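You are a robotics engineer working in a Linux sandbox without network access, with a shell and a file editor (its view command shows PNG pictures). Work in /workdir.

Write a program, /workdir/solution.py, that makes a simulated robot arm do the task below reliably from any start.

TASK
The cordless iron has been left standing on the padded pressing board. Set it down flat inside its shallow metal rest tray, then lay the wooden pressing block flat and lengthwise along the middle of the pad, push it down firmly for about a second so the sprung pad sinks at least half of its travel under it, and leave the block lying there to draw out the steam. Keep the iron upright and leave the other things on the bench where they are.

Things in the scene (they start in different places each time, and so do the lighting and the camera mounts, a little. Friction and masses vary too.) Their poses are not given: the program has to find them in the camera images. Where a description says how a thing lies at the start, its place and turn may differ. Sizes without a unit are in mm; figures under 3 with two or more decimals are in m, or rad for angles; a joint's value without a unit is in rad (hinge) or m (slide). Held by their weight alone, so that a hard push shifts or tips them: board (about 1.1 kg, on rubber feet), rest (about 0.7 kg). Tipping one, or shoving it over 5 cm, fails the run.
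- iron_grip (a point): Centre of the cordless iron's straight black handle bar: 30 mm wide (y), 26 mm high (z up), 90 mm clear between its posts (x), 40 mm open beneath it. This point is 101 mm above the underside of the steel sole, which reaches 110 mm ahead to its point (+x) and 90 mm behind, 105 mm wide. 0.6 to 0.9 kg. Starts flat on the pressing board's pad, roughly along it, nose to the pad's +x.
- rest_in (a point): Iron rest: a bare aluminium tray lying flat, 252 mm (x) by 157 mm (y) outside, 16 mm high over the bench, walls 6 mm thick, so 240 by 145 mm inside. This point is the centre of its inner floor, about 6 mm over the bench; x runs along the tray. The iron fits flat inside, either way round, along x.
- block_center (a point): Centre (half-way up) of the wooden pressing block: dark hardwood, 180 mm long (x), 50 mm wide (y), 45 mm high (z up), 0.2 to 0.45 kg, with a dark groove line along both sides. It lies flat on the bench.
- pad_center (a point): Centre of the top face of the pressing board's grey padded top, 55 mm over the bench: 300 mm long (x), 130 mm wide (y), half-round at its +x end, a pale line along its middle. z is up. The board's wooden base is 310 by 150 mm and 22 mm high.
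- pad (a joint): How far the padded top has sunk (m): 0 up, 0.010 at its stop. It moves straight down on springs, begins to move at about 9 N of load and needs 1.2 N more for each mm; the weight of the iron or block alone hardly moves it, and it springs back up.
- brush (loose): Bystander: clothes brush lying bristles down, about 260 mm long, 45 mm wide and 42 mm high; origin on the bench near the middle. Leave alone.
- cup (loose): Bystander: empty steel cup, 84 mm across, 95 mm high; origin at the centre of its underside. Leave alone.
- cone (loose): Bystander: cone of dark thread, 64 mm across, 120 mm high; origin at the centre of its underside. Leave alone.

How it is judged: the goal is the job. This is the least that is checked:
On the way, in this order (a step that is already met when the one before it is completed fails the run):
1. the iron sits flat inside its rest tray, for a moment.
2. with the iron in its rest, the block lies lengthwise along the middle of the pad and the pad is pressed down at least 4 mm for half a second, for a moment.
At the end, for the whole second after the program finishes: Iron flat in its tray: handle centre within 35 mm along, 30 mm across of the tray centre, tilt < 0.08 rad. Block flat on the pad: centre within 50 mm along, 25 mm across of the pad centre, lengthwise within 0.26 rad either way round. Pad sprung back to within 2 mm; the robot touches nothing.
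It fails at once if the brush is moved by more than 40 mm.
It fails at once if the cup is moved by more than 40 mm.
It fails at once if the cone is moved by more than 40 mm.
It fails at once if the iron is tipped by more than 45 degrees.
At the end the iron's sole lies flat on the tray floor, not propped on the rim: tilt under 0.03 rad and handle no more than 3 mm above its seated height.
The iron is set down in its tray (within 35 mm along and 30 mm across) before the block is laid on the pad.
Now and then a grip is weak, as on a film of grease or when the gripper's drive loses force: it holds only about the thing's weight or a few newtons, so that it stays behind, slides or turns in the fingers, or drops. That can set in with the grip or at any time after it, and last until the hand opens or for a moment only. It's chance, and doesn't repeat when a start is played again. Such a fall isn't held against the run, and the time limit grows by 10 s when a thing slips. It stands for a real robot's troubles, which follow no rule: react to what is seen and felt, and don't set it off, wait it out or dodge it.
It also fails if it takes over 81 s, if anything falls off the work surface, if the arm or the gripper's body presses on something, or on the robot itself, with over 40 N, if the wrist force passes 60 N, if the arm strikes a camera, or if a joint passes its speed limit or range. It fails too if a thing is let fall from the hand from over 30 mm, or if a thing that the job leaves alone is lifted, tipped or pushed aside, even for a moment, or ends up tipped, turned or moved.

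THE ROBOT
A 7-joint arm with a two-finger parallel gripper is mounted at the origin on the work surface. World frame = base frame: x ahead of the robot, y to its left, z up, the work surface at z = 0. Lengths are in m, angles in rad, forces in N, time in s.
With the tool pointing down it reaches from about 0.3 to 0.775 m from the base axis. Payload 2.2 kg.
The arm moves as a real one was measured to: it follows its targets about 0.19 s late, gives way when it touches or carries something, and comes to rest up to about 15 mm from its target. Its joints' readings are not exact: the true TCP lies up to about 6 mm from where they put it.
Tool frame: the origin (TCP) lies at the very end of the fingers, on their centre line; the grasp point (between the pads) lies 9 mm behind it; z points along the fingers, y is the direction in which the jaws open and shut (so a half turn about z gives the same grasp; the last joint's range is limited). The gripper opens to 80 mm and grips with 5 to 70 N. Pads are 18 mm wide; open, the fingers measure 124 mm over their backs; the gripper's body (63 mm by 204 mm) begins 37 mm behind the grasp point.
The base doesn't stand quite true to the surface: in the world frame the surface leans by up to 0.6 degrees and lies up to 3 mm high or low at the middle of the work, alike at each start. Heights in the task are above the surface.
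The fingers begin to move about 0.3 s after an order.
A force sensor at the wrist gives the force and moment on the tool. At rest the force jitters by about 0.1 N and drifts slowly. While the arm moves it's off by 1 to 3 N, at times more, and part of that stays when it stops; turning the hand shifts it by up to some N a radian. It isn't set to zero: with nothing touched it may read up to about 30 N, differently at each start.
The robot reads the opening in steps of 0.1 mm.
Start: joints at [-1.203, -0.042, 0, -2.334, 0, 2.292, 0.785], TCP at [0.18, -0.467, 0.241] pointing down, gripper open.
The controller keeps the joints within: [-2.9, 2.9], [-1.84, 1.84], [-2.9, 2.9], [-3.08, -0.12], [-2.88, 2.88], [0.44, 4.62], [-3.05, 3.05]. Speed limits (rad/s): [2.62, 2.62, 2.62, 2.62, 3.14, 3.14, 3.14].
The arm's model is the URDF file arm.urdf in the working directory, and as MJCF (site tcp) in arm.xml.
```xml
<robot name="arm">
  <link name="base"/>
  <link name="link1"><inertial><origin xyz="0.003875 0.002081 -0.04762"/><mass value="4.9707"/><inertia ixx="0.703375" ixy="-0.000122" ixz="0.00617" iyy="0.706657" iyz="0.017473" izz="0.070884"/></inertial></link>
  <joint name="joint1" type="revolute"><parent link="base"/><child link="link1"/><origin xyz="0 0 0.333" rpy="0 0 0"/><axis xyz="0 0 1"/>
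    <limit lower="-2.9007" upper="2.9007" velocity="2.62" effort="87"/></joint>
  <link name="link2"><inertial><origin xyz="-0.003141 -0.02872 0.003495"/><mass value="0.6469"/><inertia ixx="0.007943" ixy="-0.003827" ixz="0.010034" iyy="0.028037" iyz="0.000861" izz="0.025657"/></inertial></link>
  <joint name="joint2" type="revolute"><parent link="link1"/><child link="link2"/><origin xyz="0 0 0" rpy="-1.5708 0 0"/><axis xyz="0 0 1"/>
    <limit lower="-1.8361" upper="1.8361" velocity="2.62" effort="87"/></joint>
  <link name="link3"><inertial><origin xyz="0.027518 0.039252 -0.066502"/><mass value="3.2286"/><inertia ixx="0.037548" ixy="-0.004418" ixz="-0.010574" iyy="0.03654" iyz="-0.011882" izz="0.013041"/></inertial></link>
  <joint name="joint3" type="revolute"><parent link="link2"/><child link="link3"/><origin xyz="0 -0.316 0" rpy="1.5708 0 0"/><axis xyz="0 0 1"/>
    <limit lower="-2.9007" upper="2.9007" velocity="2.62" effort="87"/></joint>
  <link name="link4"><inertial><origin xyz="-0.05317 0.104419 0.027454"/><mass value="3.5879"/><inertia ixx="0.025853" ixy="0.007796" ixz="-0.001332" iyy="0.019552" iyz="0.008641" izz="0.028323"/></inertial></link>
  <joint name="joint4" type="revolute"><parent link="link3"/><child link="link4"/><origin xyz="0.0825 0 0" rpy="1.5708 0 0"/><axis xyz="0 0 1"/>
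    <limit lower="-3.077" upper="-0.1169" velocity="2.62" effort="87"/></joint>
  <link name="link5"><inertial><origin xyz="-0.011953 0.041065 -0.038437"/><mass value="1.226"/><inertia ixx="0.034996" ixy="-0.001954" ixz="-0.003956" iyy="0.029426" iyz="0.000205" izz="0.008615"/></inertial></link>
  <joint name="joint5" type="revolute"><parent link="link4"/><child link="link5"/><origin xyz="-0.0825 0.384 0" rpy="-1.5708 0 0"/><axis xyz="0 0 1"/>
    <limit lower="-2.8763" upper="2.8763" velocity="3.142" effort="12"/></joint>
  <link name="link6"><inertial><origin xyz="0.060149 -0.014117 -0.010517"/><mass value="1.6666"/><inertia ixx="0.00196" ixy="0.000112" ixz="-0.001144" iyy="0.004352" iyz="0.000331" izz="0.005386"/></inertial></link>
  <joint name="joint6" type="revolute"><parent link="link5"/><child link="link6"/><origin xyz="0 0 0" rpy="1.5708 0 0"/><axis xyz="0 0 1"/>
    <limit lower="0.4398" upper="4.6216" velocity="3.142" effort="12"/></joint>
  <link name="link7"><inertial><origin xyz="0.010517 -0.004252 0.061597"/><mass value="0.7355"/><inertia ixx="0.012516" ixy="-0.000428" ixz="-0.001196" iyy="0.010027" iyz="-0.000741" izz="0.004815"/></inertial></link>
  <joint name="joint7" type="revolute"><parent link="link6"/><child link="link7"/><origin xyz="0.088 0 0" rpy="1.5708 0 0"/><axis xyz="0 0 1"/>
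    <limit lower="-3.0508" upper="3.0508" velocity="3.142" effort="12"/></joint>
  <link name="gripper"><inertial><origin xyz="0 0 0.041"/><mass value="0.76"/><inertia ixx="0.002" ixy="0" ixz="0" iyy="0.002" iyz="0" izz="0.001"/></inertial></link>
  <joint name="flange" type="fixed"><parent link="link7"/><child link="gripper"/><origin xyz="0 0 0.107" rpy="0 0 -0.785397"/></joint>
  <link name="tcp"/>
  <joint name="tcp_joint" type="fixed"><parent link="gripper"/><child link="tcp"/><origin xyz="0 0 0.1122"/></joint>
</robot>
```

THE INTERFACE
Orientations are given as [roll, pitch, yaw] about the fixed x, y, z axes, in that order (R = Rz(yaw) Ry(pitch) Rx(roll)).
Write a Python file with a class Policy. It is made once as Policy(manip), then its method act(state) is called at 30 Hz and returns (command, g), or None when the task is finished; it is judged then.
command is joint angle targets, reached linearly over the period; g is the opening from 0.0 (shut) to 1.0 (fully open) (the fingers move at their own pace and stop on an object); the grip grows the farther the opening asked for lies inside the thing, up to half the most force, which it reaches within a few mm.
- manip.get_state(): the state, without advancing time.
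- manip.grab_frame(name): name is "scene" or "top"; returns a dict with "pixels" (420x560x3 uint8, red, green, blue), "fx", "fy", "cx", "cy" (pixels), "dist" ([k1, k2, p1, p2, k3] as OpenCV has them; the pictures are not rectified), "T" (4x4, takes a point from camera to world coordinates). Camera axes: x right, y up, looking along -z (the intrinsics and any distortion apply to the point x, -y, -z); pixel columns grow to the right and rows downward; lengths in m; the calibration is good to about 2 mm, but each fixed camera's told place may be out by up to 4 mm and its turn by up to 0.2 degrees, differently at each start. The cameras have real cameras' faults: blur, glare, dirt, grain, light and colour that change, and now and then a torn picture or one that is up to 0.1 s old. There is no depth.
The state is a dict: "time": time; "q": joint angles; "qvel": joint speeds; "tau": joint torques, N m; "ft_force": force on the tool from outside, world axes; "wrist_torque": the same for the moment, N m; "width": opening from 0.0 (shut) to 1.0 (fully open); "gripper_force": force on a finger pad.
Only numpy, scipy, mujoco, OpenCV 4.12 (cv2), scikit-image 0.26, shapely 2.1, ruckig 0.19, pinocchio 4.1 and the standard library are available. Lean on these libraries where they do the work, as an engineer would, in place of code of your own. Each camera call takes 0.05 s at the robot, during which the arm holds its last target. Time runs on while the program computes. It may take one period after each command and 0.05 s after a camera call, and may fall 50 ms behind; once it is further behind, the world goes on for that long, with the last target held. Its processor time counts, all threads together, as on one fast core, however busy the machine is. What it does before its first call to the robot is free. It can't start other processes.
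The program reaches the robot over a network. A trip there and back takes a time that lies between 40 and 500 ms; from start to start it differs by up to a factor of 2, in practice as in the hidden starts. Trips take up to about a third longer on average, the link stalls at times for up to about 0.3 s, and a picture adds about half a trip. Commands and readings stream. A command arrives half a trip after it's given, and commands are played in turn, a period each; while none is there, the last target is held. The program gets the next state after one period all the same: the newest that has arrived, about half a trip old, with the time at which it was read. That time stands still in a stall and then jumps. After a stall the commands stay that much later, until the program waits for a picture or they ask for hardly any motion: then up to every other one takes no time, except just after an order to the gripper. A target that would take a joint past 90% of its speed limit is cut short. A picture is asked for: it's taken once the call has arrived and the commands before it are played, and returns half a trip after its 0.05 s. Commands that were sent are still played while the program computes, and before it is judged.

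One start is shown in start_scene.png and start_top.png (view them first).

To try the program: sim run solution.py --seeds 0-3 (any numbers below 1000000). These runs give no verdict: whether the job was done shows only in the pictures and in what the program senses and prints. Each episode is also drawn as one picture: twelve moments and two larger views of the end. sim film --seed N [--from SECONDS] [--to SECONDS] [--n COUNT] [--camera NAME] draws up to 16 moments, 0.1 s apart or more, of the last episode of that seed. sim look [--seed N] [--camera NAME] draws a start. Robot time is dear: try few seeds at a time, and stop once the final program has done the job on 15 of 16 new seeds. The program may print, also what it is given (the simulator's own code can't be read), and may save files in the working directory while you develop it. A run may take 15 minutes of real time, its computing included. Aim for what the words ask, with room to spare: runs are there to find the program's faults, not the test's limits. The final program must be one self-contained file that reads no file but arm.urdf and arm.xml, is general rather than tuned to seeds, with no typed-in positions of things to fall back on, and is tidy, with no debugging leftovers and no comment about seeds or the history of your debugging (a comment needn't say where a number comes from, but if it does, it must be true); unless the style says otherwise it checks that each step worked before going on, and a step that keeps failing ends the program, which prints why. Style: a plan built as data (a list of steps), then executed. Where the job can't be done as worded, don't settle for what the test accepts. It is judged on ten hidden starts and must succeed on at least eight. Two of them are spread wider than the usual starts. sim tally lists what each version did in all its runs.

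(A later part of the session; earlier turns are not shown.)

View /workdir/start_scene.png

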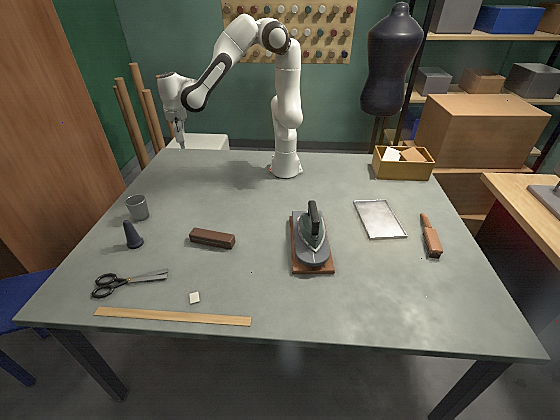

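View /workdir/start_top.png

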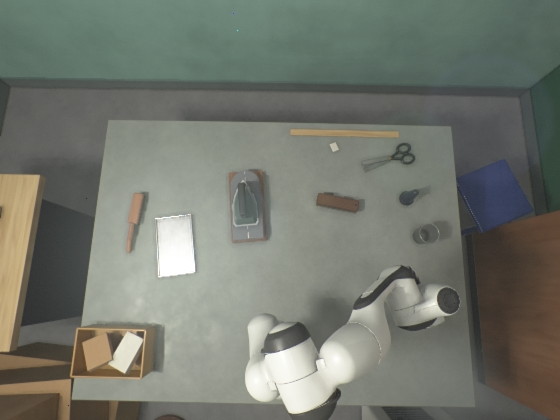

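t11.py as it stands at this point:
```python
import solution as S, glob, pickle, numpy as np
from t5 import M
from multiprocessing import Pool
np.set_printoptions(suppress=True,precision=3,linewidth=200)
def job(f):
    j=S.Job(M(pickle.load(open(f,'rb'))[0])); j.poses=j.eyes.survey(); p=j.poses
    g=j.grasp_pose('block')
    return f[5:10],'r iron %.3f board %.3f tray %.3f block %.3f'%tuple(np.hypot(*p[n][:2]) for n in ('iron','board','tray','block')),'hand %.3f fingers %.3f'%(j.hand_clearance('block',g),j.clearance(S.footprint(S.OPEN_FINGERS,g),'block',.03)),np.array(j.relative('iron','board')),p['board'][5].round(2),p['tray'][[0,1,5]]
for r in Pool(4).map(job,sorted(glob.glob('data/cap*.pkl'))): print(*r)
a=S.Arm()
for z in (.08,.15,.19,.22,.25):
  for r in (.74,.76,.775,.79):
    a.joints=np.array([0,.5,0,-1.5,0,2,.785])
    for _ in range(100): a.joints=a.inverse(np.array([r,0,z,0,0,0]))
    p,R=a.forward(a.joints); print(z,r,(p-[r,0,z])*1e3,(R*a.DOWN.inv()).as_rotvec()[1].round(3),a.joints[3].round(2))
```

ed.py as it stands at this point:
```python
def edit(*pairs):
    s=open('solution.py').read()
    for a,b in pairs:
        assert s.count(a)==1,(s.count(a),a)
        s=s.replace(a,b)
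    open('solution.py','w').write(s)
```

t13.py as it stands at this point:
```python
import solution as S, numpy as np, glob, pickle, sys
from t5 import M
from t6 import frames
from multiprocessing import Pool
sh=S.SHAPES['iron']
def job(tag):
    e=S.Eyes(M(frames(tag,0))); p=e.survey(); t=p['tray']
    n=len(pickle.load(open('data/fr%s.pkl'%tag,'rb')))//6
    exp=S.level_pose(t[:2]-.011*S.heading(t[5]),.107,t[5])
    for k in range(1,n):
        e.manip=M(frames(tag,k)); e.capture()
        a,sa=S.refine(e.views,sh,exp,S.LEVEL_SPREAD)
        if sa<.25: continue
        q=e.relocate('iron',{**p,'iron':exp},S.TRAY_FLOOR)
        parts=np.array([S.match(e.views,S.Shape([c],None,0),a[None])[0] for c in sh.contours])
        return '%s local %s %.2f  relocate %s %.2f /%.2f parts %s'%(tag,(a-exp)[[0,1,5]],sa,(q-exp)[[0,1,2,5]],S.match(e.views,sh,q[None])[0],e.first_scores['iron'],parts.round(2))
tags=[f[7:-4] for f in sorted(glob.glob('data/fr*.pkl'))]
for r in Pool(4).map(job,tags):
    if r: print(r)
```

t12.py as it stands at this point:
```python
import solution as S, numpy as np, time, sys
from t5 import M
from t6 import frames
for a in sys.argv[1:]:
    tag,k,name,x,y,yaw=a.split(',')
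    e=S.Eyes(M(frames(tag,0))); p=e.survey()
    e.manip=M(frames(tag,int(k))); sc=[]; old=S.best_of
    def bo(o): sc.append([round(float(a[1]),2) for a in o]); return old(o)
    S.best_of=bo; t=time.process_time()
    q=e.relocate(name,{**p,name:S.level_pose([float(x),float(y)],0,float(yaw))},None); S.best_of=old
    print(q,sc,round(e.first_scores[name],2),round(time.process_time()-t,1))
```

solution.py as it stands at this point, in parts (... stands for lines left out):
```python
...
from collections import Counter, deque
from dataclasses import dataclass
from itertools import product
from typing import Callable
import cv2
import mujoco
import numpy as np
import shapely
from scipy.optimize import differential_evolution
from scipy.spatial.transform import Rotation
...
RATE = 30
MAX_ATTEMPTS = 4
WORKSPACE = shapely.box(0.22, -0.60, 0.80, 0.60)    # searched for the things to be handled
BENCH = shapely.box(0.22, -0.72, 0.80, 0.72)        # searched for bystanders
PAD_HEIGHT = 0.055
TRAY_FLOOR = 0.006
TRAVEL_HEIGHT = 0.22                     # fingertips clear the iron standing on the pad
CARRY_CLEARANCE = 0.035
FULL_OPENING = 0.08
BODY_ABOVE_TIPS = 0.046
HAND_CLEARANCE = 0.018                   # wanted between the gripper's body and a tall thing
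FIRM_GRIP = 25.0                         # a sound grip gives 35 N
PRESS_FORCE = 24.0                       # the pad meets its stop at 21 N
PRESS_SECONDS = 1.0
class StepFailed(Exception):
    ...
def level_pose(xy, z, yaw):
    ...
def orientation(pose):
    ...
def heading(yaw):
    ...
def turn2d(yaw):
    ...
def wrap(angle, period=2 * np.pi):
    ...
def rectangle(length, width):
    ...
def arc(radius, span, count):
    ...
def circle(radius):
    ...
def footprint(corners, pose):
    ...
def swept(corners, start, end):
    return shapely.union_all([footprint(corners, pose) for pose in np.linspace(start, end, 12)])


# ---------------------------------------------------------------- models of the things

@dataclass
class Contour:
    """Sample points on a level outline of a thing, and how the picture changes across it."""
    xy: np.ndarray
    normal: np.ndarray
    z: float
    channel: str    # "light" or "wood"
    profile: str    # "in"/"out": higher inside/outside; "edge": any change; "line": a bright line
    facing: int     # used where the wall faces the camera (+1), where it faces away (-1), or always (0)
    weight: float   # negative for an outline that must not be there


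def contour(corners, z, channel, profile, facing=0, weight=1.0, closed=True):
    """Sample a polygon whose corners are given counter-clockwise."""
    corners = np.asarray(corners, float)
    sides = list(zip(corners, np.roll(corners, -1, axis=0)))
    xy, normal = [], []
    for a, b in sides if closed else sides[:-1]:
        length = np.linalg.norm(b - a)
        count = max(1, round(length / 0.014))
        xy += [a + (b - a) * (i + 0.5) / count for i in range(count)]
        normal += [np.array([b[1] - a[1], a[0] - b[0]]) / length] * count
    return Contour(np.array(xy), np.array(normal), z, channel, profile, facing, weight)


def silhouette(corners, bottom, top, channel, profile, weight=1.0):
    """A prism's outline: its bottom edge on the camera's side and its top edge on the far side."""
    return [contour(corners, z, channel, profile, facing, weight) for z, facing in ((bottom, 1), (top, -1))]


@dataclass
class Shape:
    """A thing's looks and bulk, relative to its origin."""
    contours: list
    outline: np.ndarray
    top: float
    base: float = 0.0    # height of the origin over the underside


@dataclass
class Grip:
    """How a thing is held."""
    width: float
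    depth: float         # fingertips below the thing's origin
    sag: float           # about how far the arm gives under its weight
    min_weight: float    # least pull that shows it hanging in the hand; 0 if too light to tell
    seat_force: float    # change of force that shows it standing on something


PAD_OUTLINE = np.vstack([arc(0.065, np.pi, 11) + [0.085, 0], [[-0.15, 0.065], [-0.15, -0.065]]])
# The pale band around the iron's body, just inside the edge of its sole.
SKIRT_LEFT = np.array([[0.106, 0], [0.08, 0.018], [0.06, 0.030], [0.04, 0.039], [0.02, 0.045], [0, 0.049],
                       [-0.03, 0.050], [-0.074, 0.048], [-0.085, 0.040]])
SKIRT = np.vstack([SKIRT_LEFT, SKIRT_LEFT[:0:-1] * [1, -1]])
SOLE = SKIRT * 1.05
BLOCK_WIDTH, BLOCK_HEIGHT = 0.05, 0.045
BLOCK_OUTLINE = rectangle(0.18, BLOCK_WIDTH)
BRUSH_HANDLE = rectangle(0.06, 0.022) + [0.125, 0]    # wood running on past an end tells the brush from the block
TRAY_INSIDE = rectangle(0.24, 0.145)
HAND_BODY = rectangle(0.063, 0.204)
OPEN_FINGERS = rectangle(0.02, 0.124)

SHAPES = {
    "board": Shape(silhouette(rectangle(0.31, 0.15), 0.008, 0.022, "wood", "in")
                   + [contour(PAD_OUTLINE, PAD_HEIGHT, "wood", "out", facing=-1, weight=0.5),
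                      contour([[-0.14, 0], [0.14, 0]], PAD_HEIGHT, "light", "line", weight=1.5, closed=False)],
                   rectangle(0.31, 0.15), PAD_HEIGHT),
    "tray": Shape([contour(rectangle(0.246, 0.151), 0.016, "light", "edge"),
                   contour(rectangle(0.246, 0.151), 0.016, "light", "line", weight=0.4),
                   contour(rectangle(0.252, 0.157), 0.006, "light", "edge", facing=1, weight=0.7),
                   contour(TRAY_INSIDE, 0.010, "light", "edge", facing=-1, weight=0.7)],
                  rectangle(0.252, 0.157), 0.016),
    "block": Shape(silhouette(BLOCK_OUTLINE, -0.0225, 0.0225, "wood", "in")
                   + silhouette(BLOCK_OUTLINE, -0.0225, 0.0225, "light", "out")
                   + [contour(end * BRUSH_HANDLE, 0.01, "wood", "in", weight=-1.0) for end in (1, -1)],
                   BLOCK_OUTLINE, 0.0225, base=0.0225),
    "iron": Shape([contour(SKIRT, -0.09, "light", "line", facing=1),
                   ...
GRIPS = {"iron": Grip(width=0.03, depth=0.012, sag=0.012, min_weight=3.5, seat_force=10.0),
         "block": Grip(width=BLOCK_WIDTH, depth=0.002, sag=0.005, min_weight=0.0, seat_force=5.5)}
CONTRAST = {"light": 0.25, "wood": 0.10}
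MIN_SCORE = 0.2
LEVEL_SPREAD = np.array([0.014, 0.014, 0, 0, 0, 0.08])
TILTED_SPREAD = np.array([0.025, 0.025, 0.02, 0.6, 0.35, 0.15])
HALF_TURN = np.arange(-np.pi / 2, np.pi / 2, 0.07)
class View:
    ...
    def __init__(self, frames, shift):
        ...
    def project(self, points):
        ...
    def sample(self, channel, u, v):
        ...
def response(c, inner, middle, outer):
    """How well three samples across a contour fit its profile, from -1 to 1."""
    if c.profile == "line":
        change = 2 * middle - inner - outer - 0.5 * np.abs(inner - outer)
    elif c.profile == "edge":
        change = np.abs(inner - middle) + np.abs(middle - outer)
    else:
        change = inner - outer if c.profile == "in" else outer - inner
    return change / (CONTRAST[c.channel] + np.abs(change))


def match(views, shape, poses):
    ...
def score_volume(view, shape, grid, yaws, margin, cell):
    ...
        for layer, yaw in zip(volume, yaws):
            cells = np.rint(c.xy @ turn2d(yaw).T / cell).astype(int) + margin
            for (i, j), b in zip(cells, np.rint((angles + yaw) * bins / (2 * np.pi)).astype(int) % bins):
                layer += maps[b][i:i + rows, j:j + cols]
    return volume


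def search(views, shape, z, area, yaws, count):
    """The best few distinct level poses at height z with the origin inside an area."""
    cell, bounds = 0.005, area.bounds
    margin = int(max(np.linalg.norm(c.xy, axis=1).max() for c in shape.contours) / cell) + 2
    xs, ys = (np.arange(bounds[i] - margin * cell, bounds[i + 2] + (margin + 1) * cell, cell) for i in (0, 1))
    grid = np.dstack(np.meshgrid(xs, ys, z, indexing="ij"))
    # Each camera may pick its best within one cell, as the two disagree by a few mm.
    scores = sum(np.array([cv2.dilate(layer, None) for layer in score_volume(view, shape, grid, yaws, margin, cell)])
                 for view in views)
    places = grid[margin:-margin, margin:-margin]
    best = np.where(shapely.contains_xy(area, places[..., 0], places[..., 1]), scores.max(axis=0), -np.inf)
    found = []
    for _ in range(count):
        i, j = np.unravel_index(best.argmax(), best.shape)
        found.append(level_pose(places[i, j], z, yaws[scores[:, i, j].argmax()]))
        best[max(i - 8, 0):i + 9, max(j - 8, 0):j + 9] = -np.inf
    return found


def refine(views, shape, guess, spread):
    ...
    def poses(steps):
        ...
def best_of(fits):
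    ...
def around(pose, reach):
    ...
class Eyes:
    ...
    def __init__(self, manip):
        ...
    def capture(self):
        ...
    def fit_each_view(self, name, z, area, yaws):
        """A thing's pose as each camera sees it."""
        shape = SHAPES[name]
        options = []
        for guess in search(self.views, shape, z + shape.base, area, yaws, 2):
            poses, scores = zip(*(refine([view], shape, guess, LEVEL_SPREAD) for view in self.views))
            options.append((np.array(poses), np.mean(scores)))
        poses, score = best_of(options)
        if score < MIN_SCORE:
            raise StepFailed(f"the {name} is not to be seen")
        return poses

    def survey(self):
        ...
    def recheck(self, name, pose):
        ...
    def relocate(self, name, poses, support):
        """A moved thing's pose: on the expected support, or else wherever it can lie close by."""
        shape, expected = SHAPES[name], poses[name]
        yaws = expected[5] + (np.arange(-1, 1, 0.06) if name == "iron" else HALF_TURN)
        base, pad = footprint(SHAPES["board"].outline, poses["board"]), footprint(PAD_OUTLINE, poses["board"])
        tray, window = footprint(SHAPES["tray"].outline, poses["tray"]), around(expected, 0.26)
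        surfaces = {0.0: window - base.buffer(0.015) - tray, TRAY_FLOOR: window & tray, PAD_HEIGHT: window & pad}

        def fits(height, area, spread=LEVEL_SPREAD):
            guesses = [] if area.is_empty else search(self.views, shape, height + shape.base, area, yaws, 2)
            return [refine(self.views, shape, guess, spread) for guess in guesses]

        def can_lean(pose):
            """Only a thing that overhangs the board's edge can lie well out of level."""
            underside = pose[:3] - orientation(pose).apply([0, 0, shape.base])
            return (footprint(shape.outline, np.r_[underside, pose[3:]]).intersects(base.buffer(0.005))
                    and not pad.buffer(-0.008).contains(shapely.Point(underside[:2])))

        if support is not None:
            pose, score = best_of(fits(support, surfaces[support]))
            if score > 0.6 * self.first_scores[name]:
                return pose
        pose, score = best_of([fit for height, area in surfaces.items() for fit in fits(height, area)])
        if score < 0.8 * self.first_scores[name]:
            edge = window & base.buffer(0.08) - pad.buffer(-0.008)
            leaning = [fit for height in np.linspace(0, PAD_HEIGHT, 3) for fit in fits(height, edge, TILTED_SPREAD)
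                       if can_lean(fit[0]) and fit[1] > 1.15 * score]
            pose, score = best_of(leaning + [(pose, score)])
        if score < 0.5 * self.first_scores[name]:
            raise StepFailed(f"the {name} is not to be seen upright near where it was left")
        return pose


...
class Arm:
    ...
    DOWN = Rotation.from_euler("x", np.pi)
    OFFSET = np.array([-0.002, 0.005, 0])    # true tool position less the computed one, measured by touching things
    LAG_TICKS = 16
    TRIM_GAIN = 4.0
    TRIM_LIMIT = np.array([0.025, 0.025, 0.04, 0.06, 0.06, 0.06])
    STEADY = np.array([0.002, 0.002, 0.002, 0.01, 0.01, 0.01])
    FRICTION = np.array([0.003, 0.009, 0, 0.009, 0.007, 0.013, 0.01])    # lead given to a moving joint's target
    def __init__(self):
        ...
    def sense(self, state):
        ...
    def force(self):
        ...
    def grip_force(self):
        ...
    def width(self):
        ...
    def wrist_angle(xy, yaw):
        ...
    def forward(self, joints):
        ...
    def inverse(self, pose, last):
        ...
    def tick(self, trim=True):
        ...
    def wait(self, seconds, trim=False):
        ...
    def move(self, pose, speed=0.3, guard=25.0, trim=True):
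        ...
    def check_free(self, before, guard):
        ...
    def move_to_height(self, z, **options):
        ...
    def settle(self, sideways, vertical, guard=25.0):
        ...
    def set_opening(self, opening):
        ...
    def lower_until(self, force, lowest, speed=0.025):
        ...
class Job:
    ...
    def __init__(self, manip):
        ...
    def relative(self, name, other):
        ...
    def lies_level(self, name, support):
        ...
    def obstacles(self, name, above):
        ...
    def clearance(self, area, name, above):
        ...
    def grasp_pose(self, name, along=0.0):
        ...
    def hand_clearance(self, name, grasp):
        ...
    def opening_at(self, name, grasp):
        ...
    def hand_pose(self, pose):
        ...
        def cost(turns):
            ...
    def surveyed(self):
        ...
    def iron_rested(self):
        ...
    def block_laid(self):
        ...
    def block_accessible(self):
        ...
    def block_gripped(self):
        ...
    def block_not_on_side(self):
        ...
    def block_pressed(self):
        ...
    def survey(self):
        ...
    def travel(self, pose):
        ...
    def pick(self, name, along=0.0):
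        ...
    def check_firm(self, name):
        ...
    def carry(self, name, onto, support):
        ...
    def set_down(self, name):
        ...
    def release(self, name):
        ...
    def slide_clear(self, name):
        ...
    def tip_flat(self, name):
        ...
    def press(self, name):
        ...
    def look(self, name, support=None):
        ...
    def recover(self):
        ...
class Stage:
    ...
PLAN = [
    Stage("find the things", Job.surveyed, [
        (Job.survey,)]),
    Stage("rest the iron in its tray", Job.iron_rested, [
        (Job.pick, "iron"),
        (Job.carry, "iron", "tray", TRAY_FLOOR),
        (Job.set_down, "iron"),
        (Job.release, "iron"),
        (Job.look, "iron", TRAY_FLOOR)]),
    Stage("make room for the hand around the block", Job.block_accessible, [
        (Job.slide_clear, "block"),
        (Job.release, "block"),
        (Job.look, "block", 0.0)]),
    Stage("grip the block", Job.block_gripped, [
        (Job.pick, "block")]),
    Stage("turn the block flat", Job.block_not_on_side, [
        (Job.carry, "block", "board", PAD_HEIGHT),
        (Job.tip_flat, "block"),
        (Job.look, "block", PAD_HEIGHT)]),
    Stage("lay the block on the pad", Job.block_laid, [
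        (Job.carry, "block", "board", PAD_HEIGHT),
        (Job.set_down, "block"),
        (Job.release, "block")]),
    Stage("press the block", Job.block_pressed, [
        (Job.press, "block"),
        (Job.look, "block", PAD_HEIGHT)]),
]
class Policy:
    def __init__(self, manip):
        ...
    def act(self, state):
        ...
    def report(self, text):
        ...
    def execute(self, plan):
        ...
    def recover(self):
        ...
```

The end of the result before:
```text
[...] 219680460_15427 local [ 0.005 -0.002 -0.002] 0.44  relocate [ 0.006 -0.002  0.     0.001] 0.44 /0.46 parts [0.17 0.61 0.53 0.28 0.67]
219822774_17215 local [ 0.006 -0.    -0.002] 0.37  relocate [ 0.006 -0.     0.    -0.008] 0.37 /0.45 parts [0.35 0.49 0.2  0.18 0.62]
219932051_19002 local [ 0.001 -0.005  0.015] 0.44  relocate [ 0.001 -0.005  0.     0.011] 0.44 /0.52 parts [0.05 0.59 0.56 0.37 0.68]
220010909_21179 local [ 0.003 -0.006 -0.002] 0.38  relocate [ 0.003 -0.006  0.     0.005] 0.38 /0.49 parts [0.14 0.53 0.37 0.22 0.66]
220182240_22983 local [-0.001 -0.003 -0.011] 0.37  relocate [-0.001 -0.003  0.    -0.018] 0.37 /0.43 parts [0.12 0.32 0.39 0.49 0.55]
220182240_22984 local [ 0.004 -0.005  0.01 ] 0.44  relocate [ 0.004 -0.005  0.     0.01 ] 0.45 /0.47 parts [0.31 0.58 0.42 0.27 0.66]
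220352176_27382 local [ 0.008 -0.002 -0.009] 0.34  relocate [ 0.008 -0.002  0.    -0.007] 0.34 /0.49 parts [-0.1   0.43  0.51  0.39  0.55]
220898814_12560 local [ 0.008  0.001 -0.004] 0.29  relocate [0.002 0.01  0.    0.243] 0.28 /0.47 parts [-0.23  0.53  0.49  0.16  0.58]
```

```bash
cd /workdir; OMP_NUM_THREADS=1 python3 t11.py 2>/dev/null | head -40 > before.txt; python3 - <<'E'
from ed import edit
edit(('change = 2 * middle - inner - outer - 0.5 * np.abs(inner - outer)','change = np.maximum(2 * middle - inner - outer - 0.5 * np.abs(inner - outer), c.floor)'),
('''    weight: float   # negative for an outline that must not be there
''','''    weight: float   # negative for an outline that must not be there
    floor: float    # least response of a line; 0 for one that may vanish against a bright ground
'''),
('weight=1.0, closed=True):','weight=1.0, closed=True, floor=-np.inf):'),
('profile, facing, weight)\n\n\ndef silh','profile, facing, weight, floor)\n\n\ndef silh'),
('"light", "line", facing=1),','"light", "line", facing=1, floor=0.0),'),
('''def search(views, shape, z, area, yaws, count):
    """The best few distinct level poses at height z with the origin inside an area."""''','''def search(views, shape, z, area, yaws, count, apart=8):
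    """The best few level poses at height z with the origin inside an area, some grid cells apart."""'''),
('best[max(i - 8, 0):i + 9, max(j - 8, 0):j + 9]','best[max(i - apart, 0):i + apart + 1, max(j - apart, 0):j + apart + 1]'),
('area, yaws, 2)\n            return [ref','area, yaws, 3, apart=3)\n            return [ref'),
('best_of(fits(support, surfaces[support]))','best_of(fits(support, surfaces[support]) + [refine(self.views, shape, expected, LEVEL_SPREAD)])'),
)
E
export OMP_NUM_THREADS=1; python3 t13.py | cut -c1-110; python3 t11.py 2>/dev/null | head -40 > after.txt; diff before.txt after.txt | cut -c1-130 | head -70
python3 t12.py 219203934_31446,3,block,.51,0,0 219203792_31451,3,block,.57,-.04,0 219203891_31449,4,block,.54,0,0 219932051_19002,2,block,.57,.08,0 219822774_17215,2,block,.6,.1,0 220898814_12560,1,iron,.4,-.3,0 217599465_6816,1,iron,.5,.4,0 219523341_8468,1,iron,.65,.1,.2 2>&1 | grep -v '^ '; awk 'length>120' solution.py
```

```text
217599399_6817 local [ 0.005  0.007 -0.015] 0.37  relocate [ 0.005  0.007  0.    -0.015] 0.37 /0.45 parts [0.2
217599465_6816 local [-0.002  0.005 -0.01 ] 0.38  relocate [-0.002  0.005  0.    -0.008] 0.38 /0.46 parts [0.3
218866591_19464 local [ 0.006  0.004 -0.011] 0.38  relocate [ 0.006  0.004  0.    -0.007] 0.38 /0.43 parts [0.
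218866618_19460 local [0.003 0.01  0.026] 0.36  relocate [0.003 0.01  0.    0.026] 0.36 /0.49 parts [0.3  0.56
218866637_19457 local [ 0.006  0.006 -0.012] 0.36  relocate [ 0.006  0.006  0.    -0.012] 0.36 /0.45 parts [0.
218866645_19458 local [-0.001  0.002  0.001] 0.42  relocate [-0.001  0.002  0.     0.001] 0.42 /0.45 parts [0.
219041079_25339 local [-0.002 -0.    -0.032] 0.38  relocate [-0.002 -0.     0.    -0.032] 0.38 /0.43 parts [0.
219041087_25338 local [ 0.005  0.009 -0.006] 0.45  relocate [ 0.005  0.009  0.    -0.006] 0.45 /0.50 parts [0.
219041095_25340 local [0.003 0.002 0.031] 0.43  relocate [0.003 0.002 0.    0.024] 0.43 /0.43 parts [0.27 0.55
219041292_25342 local [ 0.001 -0.003 -0.004] 0.42  relocate [ 0.003 -0.003  0.    -0.003] 0.42 /0.43 parts [0.
219203792_31451 local [ 0.005 -0.002 -0.003] 0.45  relocate [ 0.005 -0.002  0.    -0.005] 0.45 /0.50 parts [0.
219203891_31449 local [ 0.006  0.003 -0.015] 0.37  relocate [ 0.007  0.003  0.    -0.015] 0.37 /0.50 parts [0.
219203934_31446 local [ 0.008  0.001 -0.002] 0.40  relocate [ 0.008  0.001  0.    -0.002] 0.40 /0.46 parts [0.
219680460_15427 local [ 0.006 -0.003  0.007] 0.48  relocate [ 0.006 -0.003  0.     0.007] 0.48 /0.47 parts [0.
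219822774_17215 local [ 0.006 -0.    -0.007] 0.37  relocate [ 0.006 -0.     0.    -0.005] 0.37 /0.45 parts [0.
219932051_19002 local [ 0.001 -0.005  0.014] 0.50  relocate [ 0.001 -0.005  0.     0.012] 0.50 /0.52 parts [0.
220010909_21179 local [ 0.004 -0.006  0.006] 0.41  relocate [ 0.004 -0.006  0.     0.005] 0.41 /0.49 parts [0.
220182240_22983 local [-0.    -0.003 -0.01 ] 0.40  relocate [-0.    -0.004  0.    -0.017] 0.40 /0.43 parts [0.
220182240_22984 local [ 0.005 -0.005  0.011] 0.46  relocate [ 0.005 -0.005  0.     0.007] 0.46 /0.47 parts [0.
220352176_27382 local [ 0.008 -0.002 -0.012] 0.41  relocate [ 0.008 -0.002  0.    -0.012] 0.41 /0.49 parts [0.
220898814_12560 local [ 0.009  0.002 -0.003] 0.38  relocate [0.009 0.001 0.    0.002] 0.38 /0.47 parts [0.14 0
1,40c1,40
< cap0_ r iron 0.583 board 0.607 tray 0.666 block 0.578 hand 0.090 fingers 0.135 [-0.024 -0.001 -0.031] 0.23 [0.528 0.405 0.035]
< cap10 r iron 0.595 board 0.618 tray 0.570 block 0.490 hand 0.152 fingers 0.155 [-0.023 -0.004 -0.047] -0.17 [0.495 0.283 0.034]
< cap11 r iron 0.516 board 0.527 tray 0.643 block 0.549 hand 0.008 fingers 0.035 [-0.011 -0.006  0.066] -0.19 [ 0.552  0.33  -0.12
< cap12 r iron 0.488 board 0.525 tray 0.686 block 0.576 hand 0.078 fingers 0.110 [-0.038  0.007 -0.042] -0.24 [0.524 0.444 0.012]
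< cap13 r iron 0.453 board 0.494 tray 0.647 block 0.522 hand 0.112 fingers 0.153 [-0.045  0.009 -0.101] -0.11 [0.434 0.48  0.248]
< cap14 r iron 0.553 board 0.553 tray 0.492 block 0.638 hand 0.191 fingers 0.204 [-0.001 -0.     0.052] 0.17 [ 0.412  0.268 -0.336
< cap15 r iron 0.496 board 0.502 tray 0.661 block 0.512 hand 0.116 fingers 0.161 [-0.006 -0.004 -0.02 ] -0.22 [0.469 0.465 0.284]
< cap16 r iron 0.548 board 0.524 tray 0.596 block 0.593 hand 0.050 fingers 0.095 [0.025 0.001 0.03 ] -0.21 [0.466 0.371 0.193]
< cap17 r iron 0.579 board 0.604 tray 0.661 block 0.659 hand 0.164 fingers 0.192 [-0.027  0.002  0.006] -0.23 [ 0.55   0.367 -0.04
< cap18 r iron 0.686 board 0.689 tray 0.530 block 0.638 hand 0.145 fingers 0.185 [-0.    -0.009  0.045] -0.08 [0.343 0.404 0.154]
< cap19 r iron 0.564 board 0.600 tray 0.594 block 0.516 hand 0.036 fingers 0.051 [-0.036 -0.001  0.016] -0.06 [0.424 0.415 0.092]
< cap1_ r iron 0.587 board 0.581 tray 0.679 block 0.568 hand 0.298 fingers 0.261 [ 0.006 -0.001 -0.027] -0.25 [ 0.542 -0.408 -0.39
< cap20 r iron 0.579 board 0.600 tray 0.500 block 0.585 hand 0.109 fingers 0.108 [-0.021 -0.005  0.069] 0.01 [ 0.394 -0.309 -0.191
< cap21 r iron 0.520 board 0.519 tray 0.621 block 0.613 hand 0.047 fingers 0.084 [ 0.001  0.005 -0.045] -0.2 [ 0.425  0.453 -0.12 
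< cap22 r iron 0.533 board 0.552 tray 0.599 block 0.681 hand 0.047 fingers 0.060 [-0.017  0.01   0.051] 0.08 [ 0.459  0.384 -0.349
< cap23 r iron 0.599 board 0.599 tray 0.602 block 0.601 hand 0.290 fingers 0.265 [-0.002  0.008 -0.047] -0.21 [ 0.425 -0.425  0.13
< cap24 r iron 0.605 board 0.613 tray 0.646 block 0.613 hand 0.422 fingers 0.429 [-0.007  0.003 -0.064] 0.01 [ 0.48  -0.432 -0.07 
< cap25 r iron 0.668 board 0.657 tray 0.458 block 0.657 hand 0.144 fingers 0.165 [ 0.011  0.    -0.016] 0.1 [ 0.401  0.221 -0.119]
< cap26 r iron 0.696 board 0.672 tray 0.566 block 0.454 hand 0.096 fingers 0.046 [ 0.024  0.004 -0.04 ] -0.09 [ 0.467  0.319 -0.24
< cap27 r iron 0.430 board 0.479 tray 0.615 block 0.591 hand 0.150 fingers 0.124 [-0.049 -0.004  0.038] -0.06 [ 0.54  -0.294  0.33
< cap28 r iron 0.508 board 0.500 tray 0.642 block 0.653 hand 0.227 fingers 0.246 [ 0.01   0.006 -0.078] 0.04 [ 0.485 -0.422  0.111
< cap29 r iron 0.559 board 0.602 tray 0.615 block 0.714 hand 0.040 fingers 0.083 [-0.048 -0.002  0.066] -0.23 [0.422 0.447 0.258]
< cap2_ r iron 0.531 board 0.574 tray 0.597 block 0.619 hand 0.176 fingers 0.196 [-0.044 -0.    -0.066] 0.05 [ 0.524 -0.285  0.022
< cap30 r iron 0.488 board 0.528 tray 0.516 block 0.625 hand 0.033 fingers 0.078 [-0.041 -0.005 -0.008] -0.11 [0.365 0.365 0.102]
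< cap31 r iron 0.628 board 0.627 tray 0.666 block 0.615 hand 0.081 fingers 0.126 [ 0.001 -0.007 -0.064] -0.01 [0.563 0.356 0.394]
< cap32 r iron 0.608 board 0.615 tray 0.627 block 0.664 hand 0.027 fingers 0.061 [-0.006 -0.003 -0.012] -0.12 [ 0.523  0.347 -0.36
< cap33 r iron 0.582 board 0.578 tray 0.623 block 0.583 hand 0.182 fingers 0.182 [0.003 0.01  0.015] -0.08 [ 0.571 -0.25   0.035]
< cap34 r iron 0.469 board 0.479 tray 0.567 block 0.541 hand 0.231 fingers 0.254 [-0.01   0.004  0.061] 0.08 [ 0.438 -0.361  0.141
< cap35 r iron 0.422 board 0.464 tray 0.552 block 0.585 hand 0.106 fingers 0.081 [-0.043 -0.007  0.067] 0.23 [ 0.485 -0.263 -0.274
< cap36 r iron 0.563 board 0.593 tray 0.539 block 0.663 hand 0.152 fingers 0.173 [-0.029  0.008 -0.04 ] 0.06 [ 0.393 -0.368  0.147
< cap37 r iron 0.593 board 0.615 tray 0.722 block 0.553 hand 0.009 fingers 0.041 [-0.021 -0.005  0.004] 0.01 [0.588 0.419 0.192]
< cap38 r iron 0.608 board 0.592 tray 0.624 block 0.549 hand 0.096 fingers 0.131 [ 0.015 -0.006  0.011] 0.19 [0.553 0.288 0.194]
< cap39 r iron 0.599 board 0.612 tray 0.557 block 0.470 hand 0.094 fingers 0.083 [-0.012 -0.007  0.089] 0.12 [ 0.373 -0.414 -0.222
< cap3_ r iron 0.586 board 0.588 tray 0.562 block 0.680 hand 0.258 fingers 0.274 [-0.002  0.003 -0.08 ] -0.22 [ 0.512 -0.232 -0.27
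< cap4_ r iron 0.691 board 0.696 tray 0.647 block 0.610 hand 0.105 fingers 0.138 [-0.005 -0.003 -0.044] -0.21 [ 0.588  0.27  -0.02
< cap5_ r iron 0.508 board 0.555 tray 0.474 block 0.599 hand 0.050 fingers 0.072 [-0.048 -0.002 -0.066] -0.11 [ 0.401 -0.253 -0.21
< cap6_ r iron 0.612 board 0.584 tray 0.634 block 0.719 hand 0.173 fingers 0.194 [ 0.028  0.002 -0.028] -0.06 [ 0.538 -0.334  0.27
< cap7_ r iron 0.475 board 0.499 tray 0.701 block 0.688 hand 0.041 fingers 0.073 [-0.025  0.006  0.059] -0.14 [ 0.611  0.343 -0.17
< cap8_ r iron 0.574 board 0.558 tray 0.608 block 0.606 hand 0.222 fingers 0.214 [ 0.017 -0.001 -0.014] 0.14 [ 0.45  -0.409 -0.195
< cap9_ r iron 0.538 board 0.538 tray 0.555 block 0.611 hand 0.284 fingers 0.268 [0.003 0.007 0.069] 0.14 [ 0.403 -0.382 -0.343]
---
> cap0_ r iron 0.584 board 0.607 tray 0.666 block 0.578 hand 0.090 fingers 0.135 [-0.023 -0.001 -0.031] 0.23 [0.529 0.405 0.036]
> cap10 r iron 0.595 board 0.618 tray 0.570 block 0.490 hand 0.152 fingers 0.155 [-0.023 -0.005 -0.053] -0.17 [0.495 0.283 0.034]
> cap11 r iron 0.517 board 0.528 tray 0.643 block 0.549 hand 0.008 fingers 0.036 [-0.011 -0.006  0.066] -0.19 [ 0.552  0.33  -0.12
> cap12 r iron 0.488 board 0.525 tray 0.686 block 0.576 hand 0.078 fingers 0.110 [-0.038  0.007 -0.044] -0.24 [0.524 0.444 0.012]
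> cap13 r iron 0.454 board 0.494 tray 0.646 block 0.523 hand 0.112 fingers 0.153 [-0.045  0.009 -0.097] -0.11 [0.433 0.48  0.254]
> cap14 r iron 0.553 board 0.552 tray 0.491 block 0.638 hand 0.191 fingers 0.204 [ 0.    -0.     0.053] 0.17 [ 0.412  0.268 -0.335
> cap15 r iron 0.496 board 0.502 tray 0.661 block 0.512 hand 0.112 fingers 0.157 [-0.006 -0.005 -0.019] -0.23 [0.469 0.465 0.284]
> cap16 r iron 0.548 board 0.524 tray 0.596 block 0.593 hand 0.050 fingers 0.095 [0.025 0.001 0.029] -0.21 [0.467 0.371 0.191]
> cap17 r iron 0.578 board 0.604 tray 0.661 block 0.659 hand 0.164 fingers 0.192 [-0.028  0.002  0.012] -0.23 [ 0.55   0.367 -0.04
> cap18 r iron 0.686 board 0.689 tray 0.530 block 0.638 hand 0.145 fingers 0.185 [-0.001 -0.009  0.043] -0.08 [0.343 0.404 0.157]
> cap19 r iron 0.564 board 0.600 tray 0.595 block 0.516 hand 0.037 fingers 0.051 [-0.036 -0.001  0.017] -0.07 [0.425 0.416 0.093]
> cap1_ r iron 0.587 board 0.581 tray 0.678 block 0.568 hand 0.297 fingers 0.261 [ 0.006 -0.001 -0.031] -0.24 [ 0.542 -0.408 -0.39
> cap20 r iron 0.579 board 0.599 tray 0.500 block 0.585 hand 0.110 fingers 0.108 [-0.02  -0.006  0.068] 0.01 [ 0.394 -0.309 -0.191
> cap21 r iron 0.520 board 0.519 tray 0.621 block 0.613 hand 0.047 fingers 0.084 [ 0.001  0.005 -0.04 ] -0.2 [ 0.425  0.453 -0.12 
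> cap22 r iron 0.533 board 0.551 tray 0.600 block 0.680 hand 0.047 fingers 0.060 [-0.016  0.01   0.054] 0.09 [ 0.46   0.385 -0.348
> cap23 r iron 0.598 board 0.600 tray 0.601 block 0.601 hand 0.290 fingers 0.266 [-0.003  0.008 -0.049] -0.21 [ 0.425 -0.425  0.13
> cap24 r iron 0.605 board 0.613 tray 0.646 block 0.613 hand 0.422 fingers 0.429 [-0.008  0.002 -0.066] 0.01 [ 0.48  -0.432 -0.068
> cap25 r iron 0.667 board 0.656 tray 0.458 block 0.657 hand 0.144 fingers 0.165 [ 0.011  0.    -0.015] 0.1 [ 0.402  0.221 -0.121]
> cap26 r iron 0.695 board 0.672 tray 0.565 block 0.453 hand 0.097 fingers 0.046 [ 0.023  0.004 -0.04 ] -0.09 [ 0.467  0.318 -0.24
> cap27 r iron 0.430 board 0.479 tray 0.615 block 0.591 hand 0.150 fingers 0.124 [-0.05  -0.003  0.031] -0.06 [ 0.54  -0.294  0.33
> cap28 r iron 0.509 board 0.500 tray 0.642 block 0.653 hand 0.227 fingers 0.246 [ 0.01   0.006 -0.078] 0.04 [ 0.485 -0.422  0.111
> cap29 r iron 0.558 board 0.602 tray 0.615 block 0.714 hand 0.041 fingers 0.083 [-0.048 -0.002  0.065] -0.23 [0.422 0.448 0.26 ]
> cap2_ r iron 0.531 board 0.574 tray 0.597 block 0.619 hand 0.175 fingers 0.196 [-0.044  0.    -0.05 ] 0.05 [ 0.524 -0.285  0.022
> cap30 r iron 0.488 board 0.529 tray 0.516 block 0.625 hand 0.033 fingers 0.078 [-0.041 -0.005 -0.006] -0.11 [0.365 0.365 0.107]
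> cap31 r iron 0.627 board 0.625 tray 0.666 block 0.614 hand 0.082 fingers 0.126 [ 0.003 -0.007 -0.066] -0.01 [0.563 0.356 0.395]
> cap32 r iron 0.609 board 0.615 tray 0.627 block 0.663 hand 0.026 fingers 0.060 [-0.006 -0.004 -0.008] -0.13 [ 0.523  0.346 -0.36
> cap33 r iron 0.582 board 0.578 tray 0.623 block 0.584 hand 0.183 fingers 0.182 [0.003 0.01  0.017] -0.08 [ 0.571 -0.25   0.032]
> cap34 r iron 0.469 board 0.479 tray 0.567 block 0.541 hand 0.231 fingers 0.254 [-0.01   0.004  0.064] 0.08 [ 0.438 -0.361  0.141
[ 0.514  0.054  0.022  0.     0.    -0.219] [[0.29, 0.29, 0.28, 0.04, 0.03, 0.03, 0.22, 0.14, 0.21], [0.29]] 0.55 3.5
[0.544 0.004 0.022 0.    0.    0.107] [[0.34, 0.34, 0.34, 0.11, 0.1, 0.07, 0.27, 0.23, 0.21], [0.34]] 0.61 3.6
[ 0.502  0.239  0.022  0.     0.    -0.268] [[0.56, 0.55, 0.52, 0.04, 0.04, 0.04, 0.23, 0.22, 0.17]] 0.56 1.0
[0.574 0.014 0.022 0.    0.    0.081] [[0.32, 0.31, 0.32, 0.11, 0.14, 0.1, 0.23, 0.19, 0.18], [0.32]] 0.59 4.0
[0.502 0.223 0.022 0.    0.    0.227] [[0.46, 0.44, 0.3, 0.31, 0.26, 0.31]] 0.46 0.9
Traceback (most recent call last):
solution.StepFailed: the iron is not to be seen upright near where it was left
            pose, score = best_of(fits(support, surfaces[support]) + [refine(self.views, shape, expected, LEVEL_SPREAD)])
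```

```bash
cd /workdir; python3 - <<'E'
from ed import edit
edit(('''            pose, score = best_of(fits(support, surfaces[support]) + [refine(self.views, shape, expected, LEVEL_SPREAD)])
''','''            as_left = refine(self.views, shape, expected, LEVEL_SPREAD)
            pose, score = best_of([as_left] + fits(support, surfaces[support]))
'''))
E
sed -i 's/int(k))); sc=/int(k))); e.capture(); sc=/' t12.py; OMP_NUM_THREADS=1 python3 t12.py 219203934_31446,3,block,.51,0,0 219203792_31451,3,block,.57,-.04,0 219203891_31449,4,block,.54,0,0 219932051_19002,2,block,.57,.08,0 219822774_17215,2,block,.6,.1,0 220898814_12560,1,iron,.4,-.3,0 217599465_6816,1,iron,.5,.4,0 219523341_8468,1,iron,.65,.1,.2 2>&1 | grep -v '^ '
sim run solution.py --seeds 200-207 | grep -v 'find the'
```

```text
[ 0.514  0.001  0.077  0.     0.    -0.161] [[0.19, 0.18, 0.17, 0.05, 0.03, 0.03, 0.38, 0.38, 0.37], [0.38]] 0.55 4.6
[ 0.566 -0.034  0.077  0.     0.     0.091] [[0.24, 0.26, 0.26, 0.05, 0.07, 0.06, 0.4, 0.33, 0.33], [0.4]] 0.61 4.2
[0.538 0.008 0.077 0.    0.    0.093] [[0.3, 0.3, 0.3, 0.05, 0.04, 0.04, 0.44, 0.44, 0.22], [0.44]] 0.56 4.3
[ 0.551 -0.086  0.022  0.     0.     0.099] [[0.62, 0.59, 0.55, 0.19, 0.17, 0.18, 0.2, 0.22, 0.21]] 0.59 1.2
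[0.529 0.252 0.022 0.    0.    0.089] [[0.43, 0.43, 0.41, 0.26, 0.22, 0.21]] 0.46 0.8
[ 0.391 -0.368  0.107  0.     0.     0.136] [[0.16, 0.13, 0.14, 0.38, 0.31, 0.37, 0.1, 0.09, 0.1]] 0.47 1.0
[0.516 0.41  0.107 0.    0.    0.024] [[0.11, 0.1, 0.09, 0.38, 0.3, 0.23, 0.08, 0.09, 0.09]] 0.46 1.1
Traceback (most recent call last):
solution.StepFailed: the iron is not to be seen upright near where it was left
seed 200: ran (47.52 s, 1.57 s of it while the program computed)
  peaks (forces smoothed over 0.04 s; joint_speed as a share of its limit): {'wrist_N': 26.99, 'joint_speed': 0.38}
  printed:
      0.0 s  rest the iron in its tray
     19.9 s  grip the block
     26.9 s  lay the block on the pad
     34.9 s  press the block
    pressed with 26 N; the pad sank 10 mm
     45.1 s  done
    iron on tray: -5 mm along, -2 mm across, 0.00 rad
    block on board: 10 mm along, -2 mm across, -0.01 rad
seed 201: ran (60.45 s, 1.25 s of it while the program computed)
  peaks (forces smoothed over 0.04 s; joint_speed as a share of its limit): {'wrist_N': 25.43, 'joint_speed': 0.42}
  printed:
      0.0 s  rest the iron in its tray
     19.3 s  make room for the hand around the block
     32.5 s  grip the block
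     40.0 s  lay the block on the pad
     48.0 s  press the block
    pressed with 24 N; the pad sank 10 mm
     58.1 s  done
    iron on tray: -8 mm along, -2 mm across, 0.01 rad
    block on board: 3 mm along, 3 mm across, -0.00 rad
seed 202: ran (46.55 s, 1.55 s of it while the program computed)
  peaks (forces smoothed over 0.04 s; joint_speed as a share of its limit): {'wrist_N': 25.61, 'joint_speed': 0.39}
  printed:
      0.0 s  rest the iron in its tray
     19.9 s  grip the block
     27.2 s  lay the block on the pad
     34.6 s  press the block
    pressed with 23 N; the pad sank 10 mm
     44.4 s  done
    iron on tray: -5 mm along, -0 mm across, -0.03 rad
    block on board: 2 mm along, -4 mm across, 0.02 rad
seed 203: ran (48.53 s, 1.51 s of it while the program computed)
  peaks (forces smoothed over 0.04 s; joint_speed as a share of its limit): {'wrist_N': 26.27, 'joint_speed': 0.64}
  printed:
      0.0 s  rest the iron in its tray
     20.9 s  grip the block
     29.2 s  lay the block on the pad
     36.5 s  press the block
    pressed with 24 N; the pad sank 10 mm
     46.3 s  done
    iron on tray: -9 mm along, -4 mm across, 0.02 rad
    block on board: 4 mm along, 5 mm across, -0.00 rad
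seed 204: ran (71.39 s, 2.07 s of it while the program computed)
  peaks (forces smoothed over 0.04 s; joint_speed as a share of its limit): {'wrist_N': 25.31, 'joint_speed': 0.46}
  printed:
      0.0 s  rest the iron in its tray
      8.7 s  failed: the iron slipped out of the fingers
     12.0 s  rest the iron in its tray
     31.0 s  make room for the hand around the block
     44.1 s  grip the block
     51.5 s  lay the block on the pad
     59.3 s  press the block
    pressed with 24 N; the pad sank 10 mm
     69.2 s  done
    iron on tray: -8 mm along, -5 mm across, -0.01 rad
    block on board: 1 mm along, -2 mm across, -0.01 rad
seed 205: ran (61.03 s, 1.75 s of it while the program computed)
  peaks (forces smoothed over 0.04 s; joint_speed as a share of its limit): {'wrist_N': 24.96, 'joint_speed': 0.39}
  printed:
      0.0 s  rest the iron in its tray
     19.8 s  make room for the hand around the block
     33.9 s  grip the block
     41.2 s  lay the block on the pad
     48.6 s  press the block
    pressed with 24 N; the pad sank 11 mm
     58.8 s  done
    iron on tray: -8 mm along, -1 mm across, -0.01 rad
    block on board: 4 mm along, 2 mm across, 0.00 rad
seed 206: ran (57.29 s, 2.44 s of it while the program computed)
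  peaks (forces smoothed over 0.04 s; joint_speed as a share of its limit): {'wrist_N': 25.05, 'joint_speed': 0.41}
  printed:
      0.0 s  rest the iron in its tray
      9.1 s  failed: the iron slipped out of the fingers
     12.4 s  rest the iron in its tray
     31.5 s  grip the block
     38.0 s  lay the block on the pad
     45.4 s  press the block
    pressed with 23 N; the pad sank 10 mm
     55.1 s  done
    iron on tray: -11 mm along, -2 mm across, -0.02 rad
    block on board: 9 mm along, 0 mm across, 0.03 rad
seed 207: ran (45.95 s, 1.25 s of it while the program computed)
  peaks (forces smoothed over 0.04 s; joint_speed as a share of its limit): {'wrist_N': 25.38, 'joint_speed': 0.39}
  printed:
      0.0 s  rest the iron in its tray
     19.6 s  grip the block
     26.6 s  lay the block on the pad
     33.8 s  press the block
    pressed with 24 N; the pad sank 11 mm
     43.8 s  done
    iron on tray: -9 mm along, -3 mm across, -0.01 rad
    block on board: 3 mm along, -1 mm across, 0.01 rad
seed 200 drawn, picture: /workdir/pics/film_83_200.png
seed 201 drawn, picture: /workdir/pics/film_83_201.png
seed 202 drawn, picture: /workdir/pics/film_83_202.png
seed 203 drawn, picture: /workdir/pics/film_83_203.png
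seed 204 drawn, picture: /workdir/pics/film_83_204.png
seed 205 drawn, picture: /workdir/pics/film_83_205.png
seed 206 drawn, picture: /workdir/pics/film_83_206.png
seed 207 drawn, picture: /workdir/pics/film_83_207.png
8 run
```

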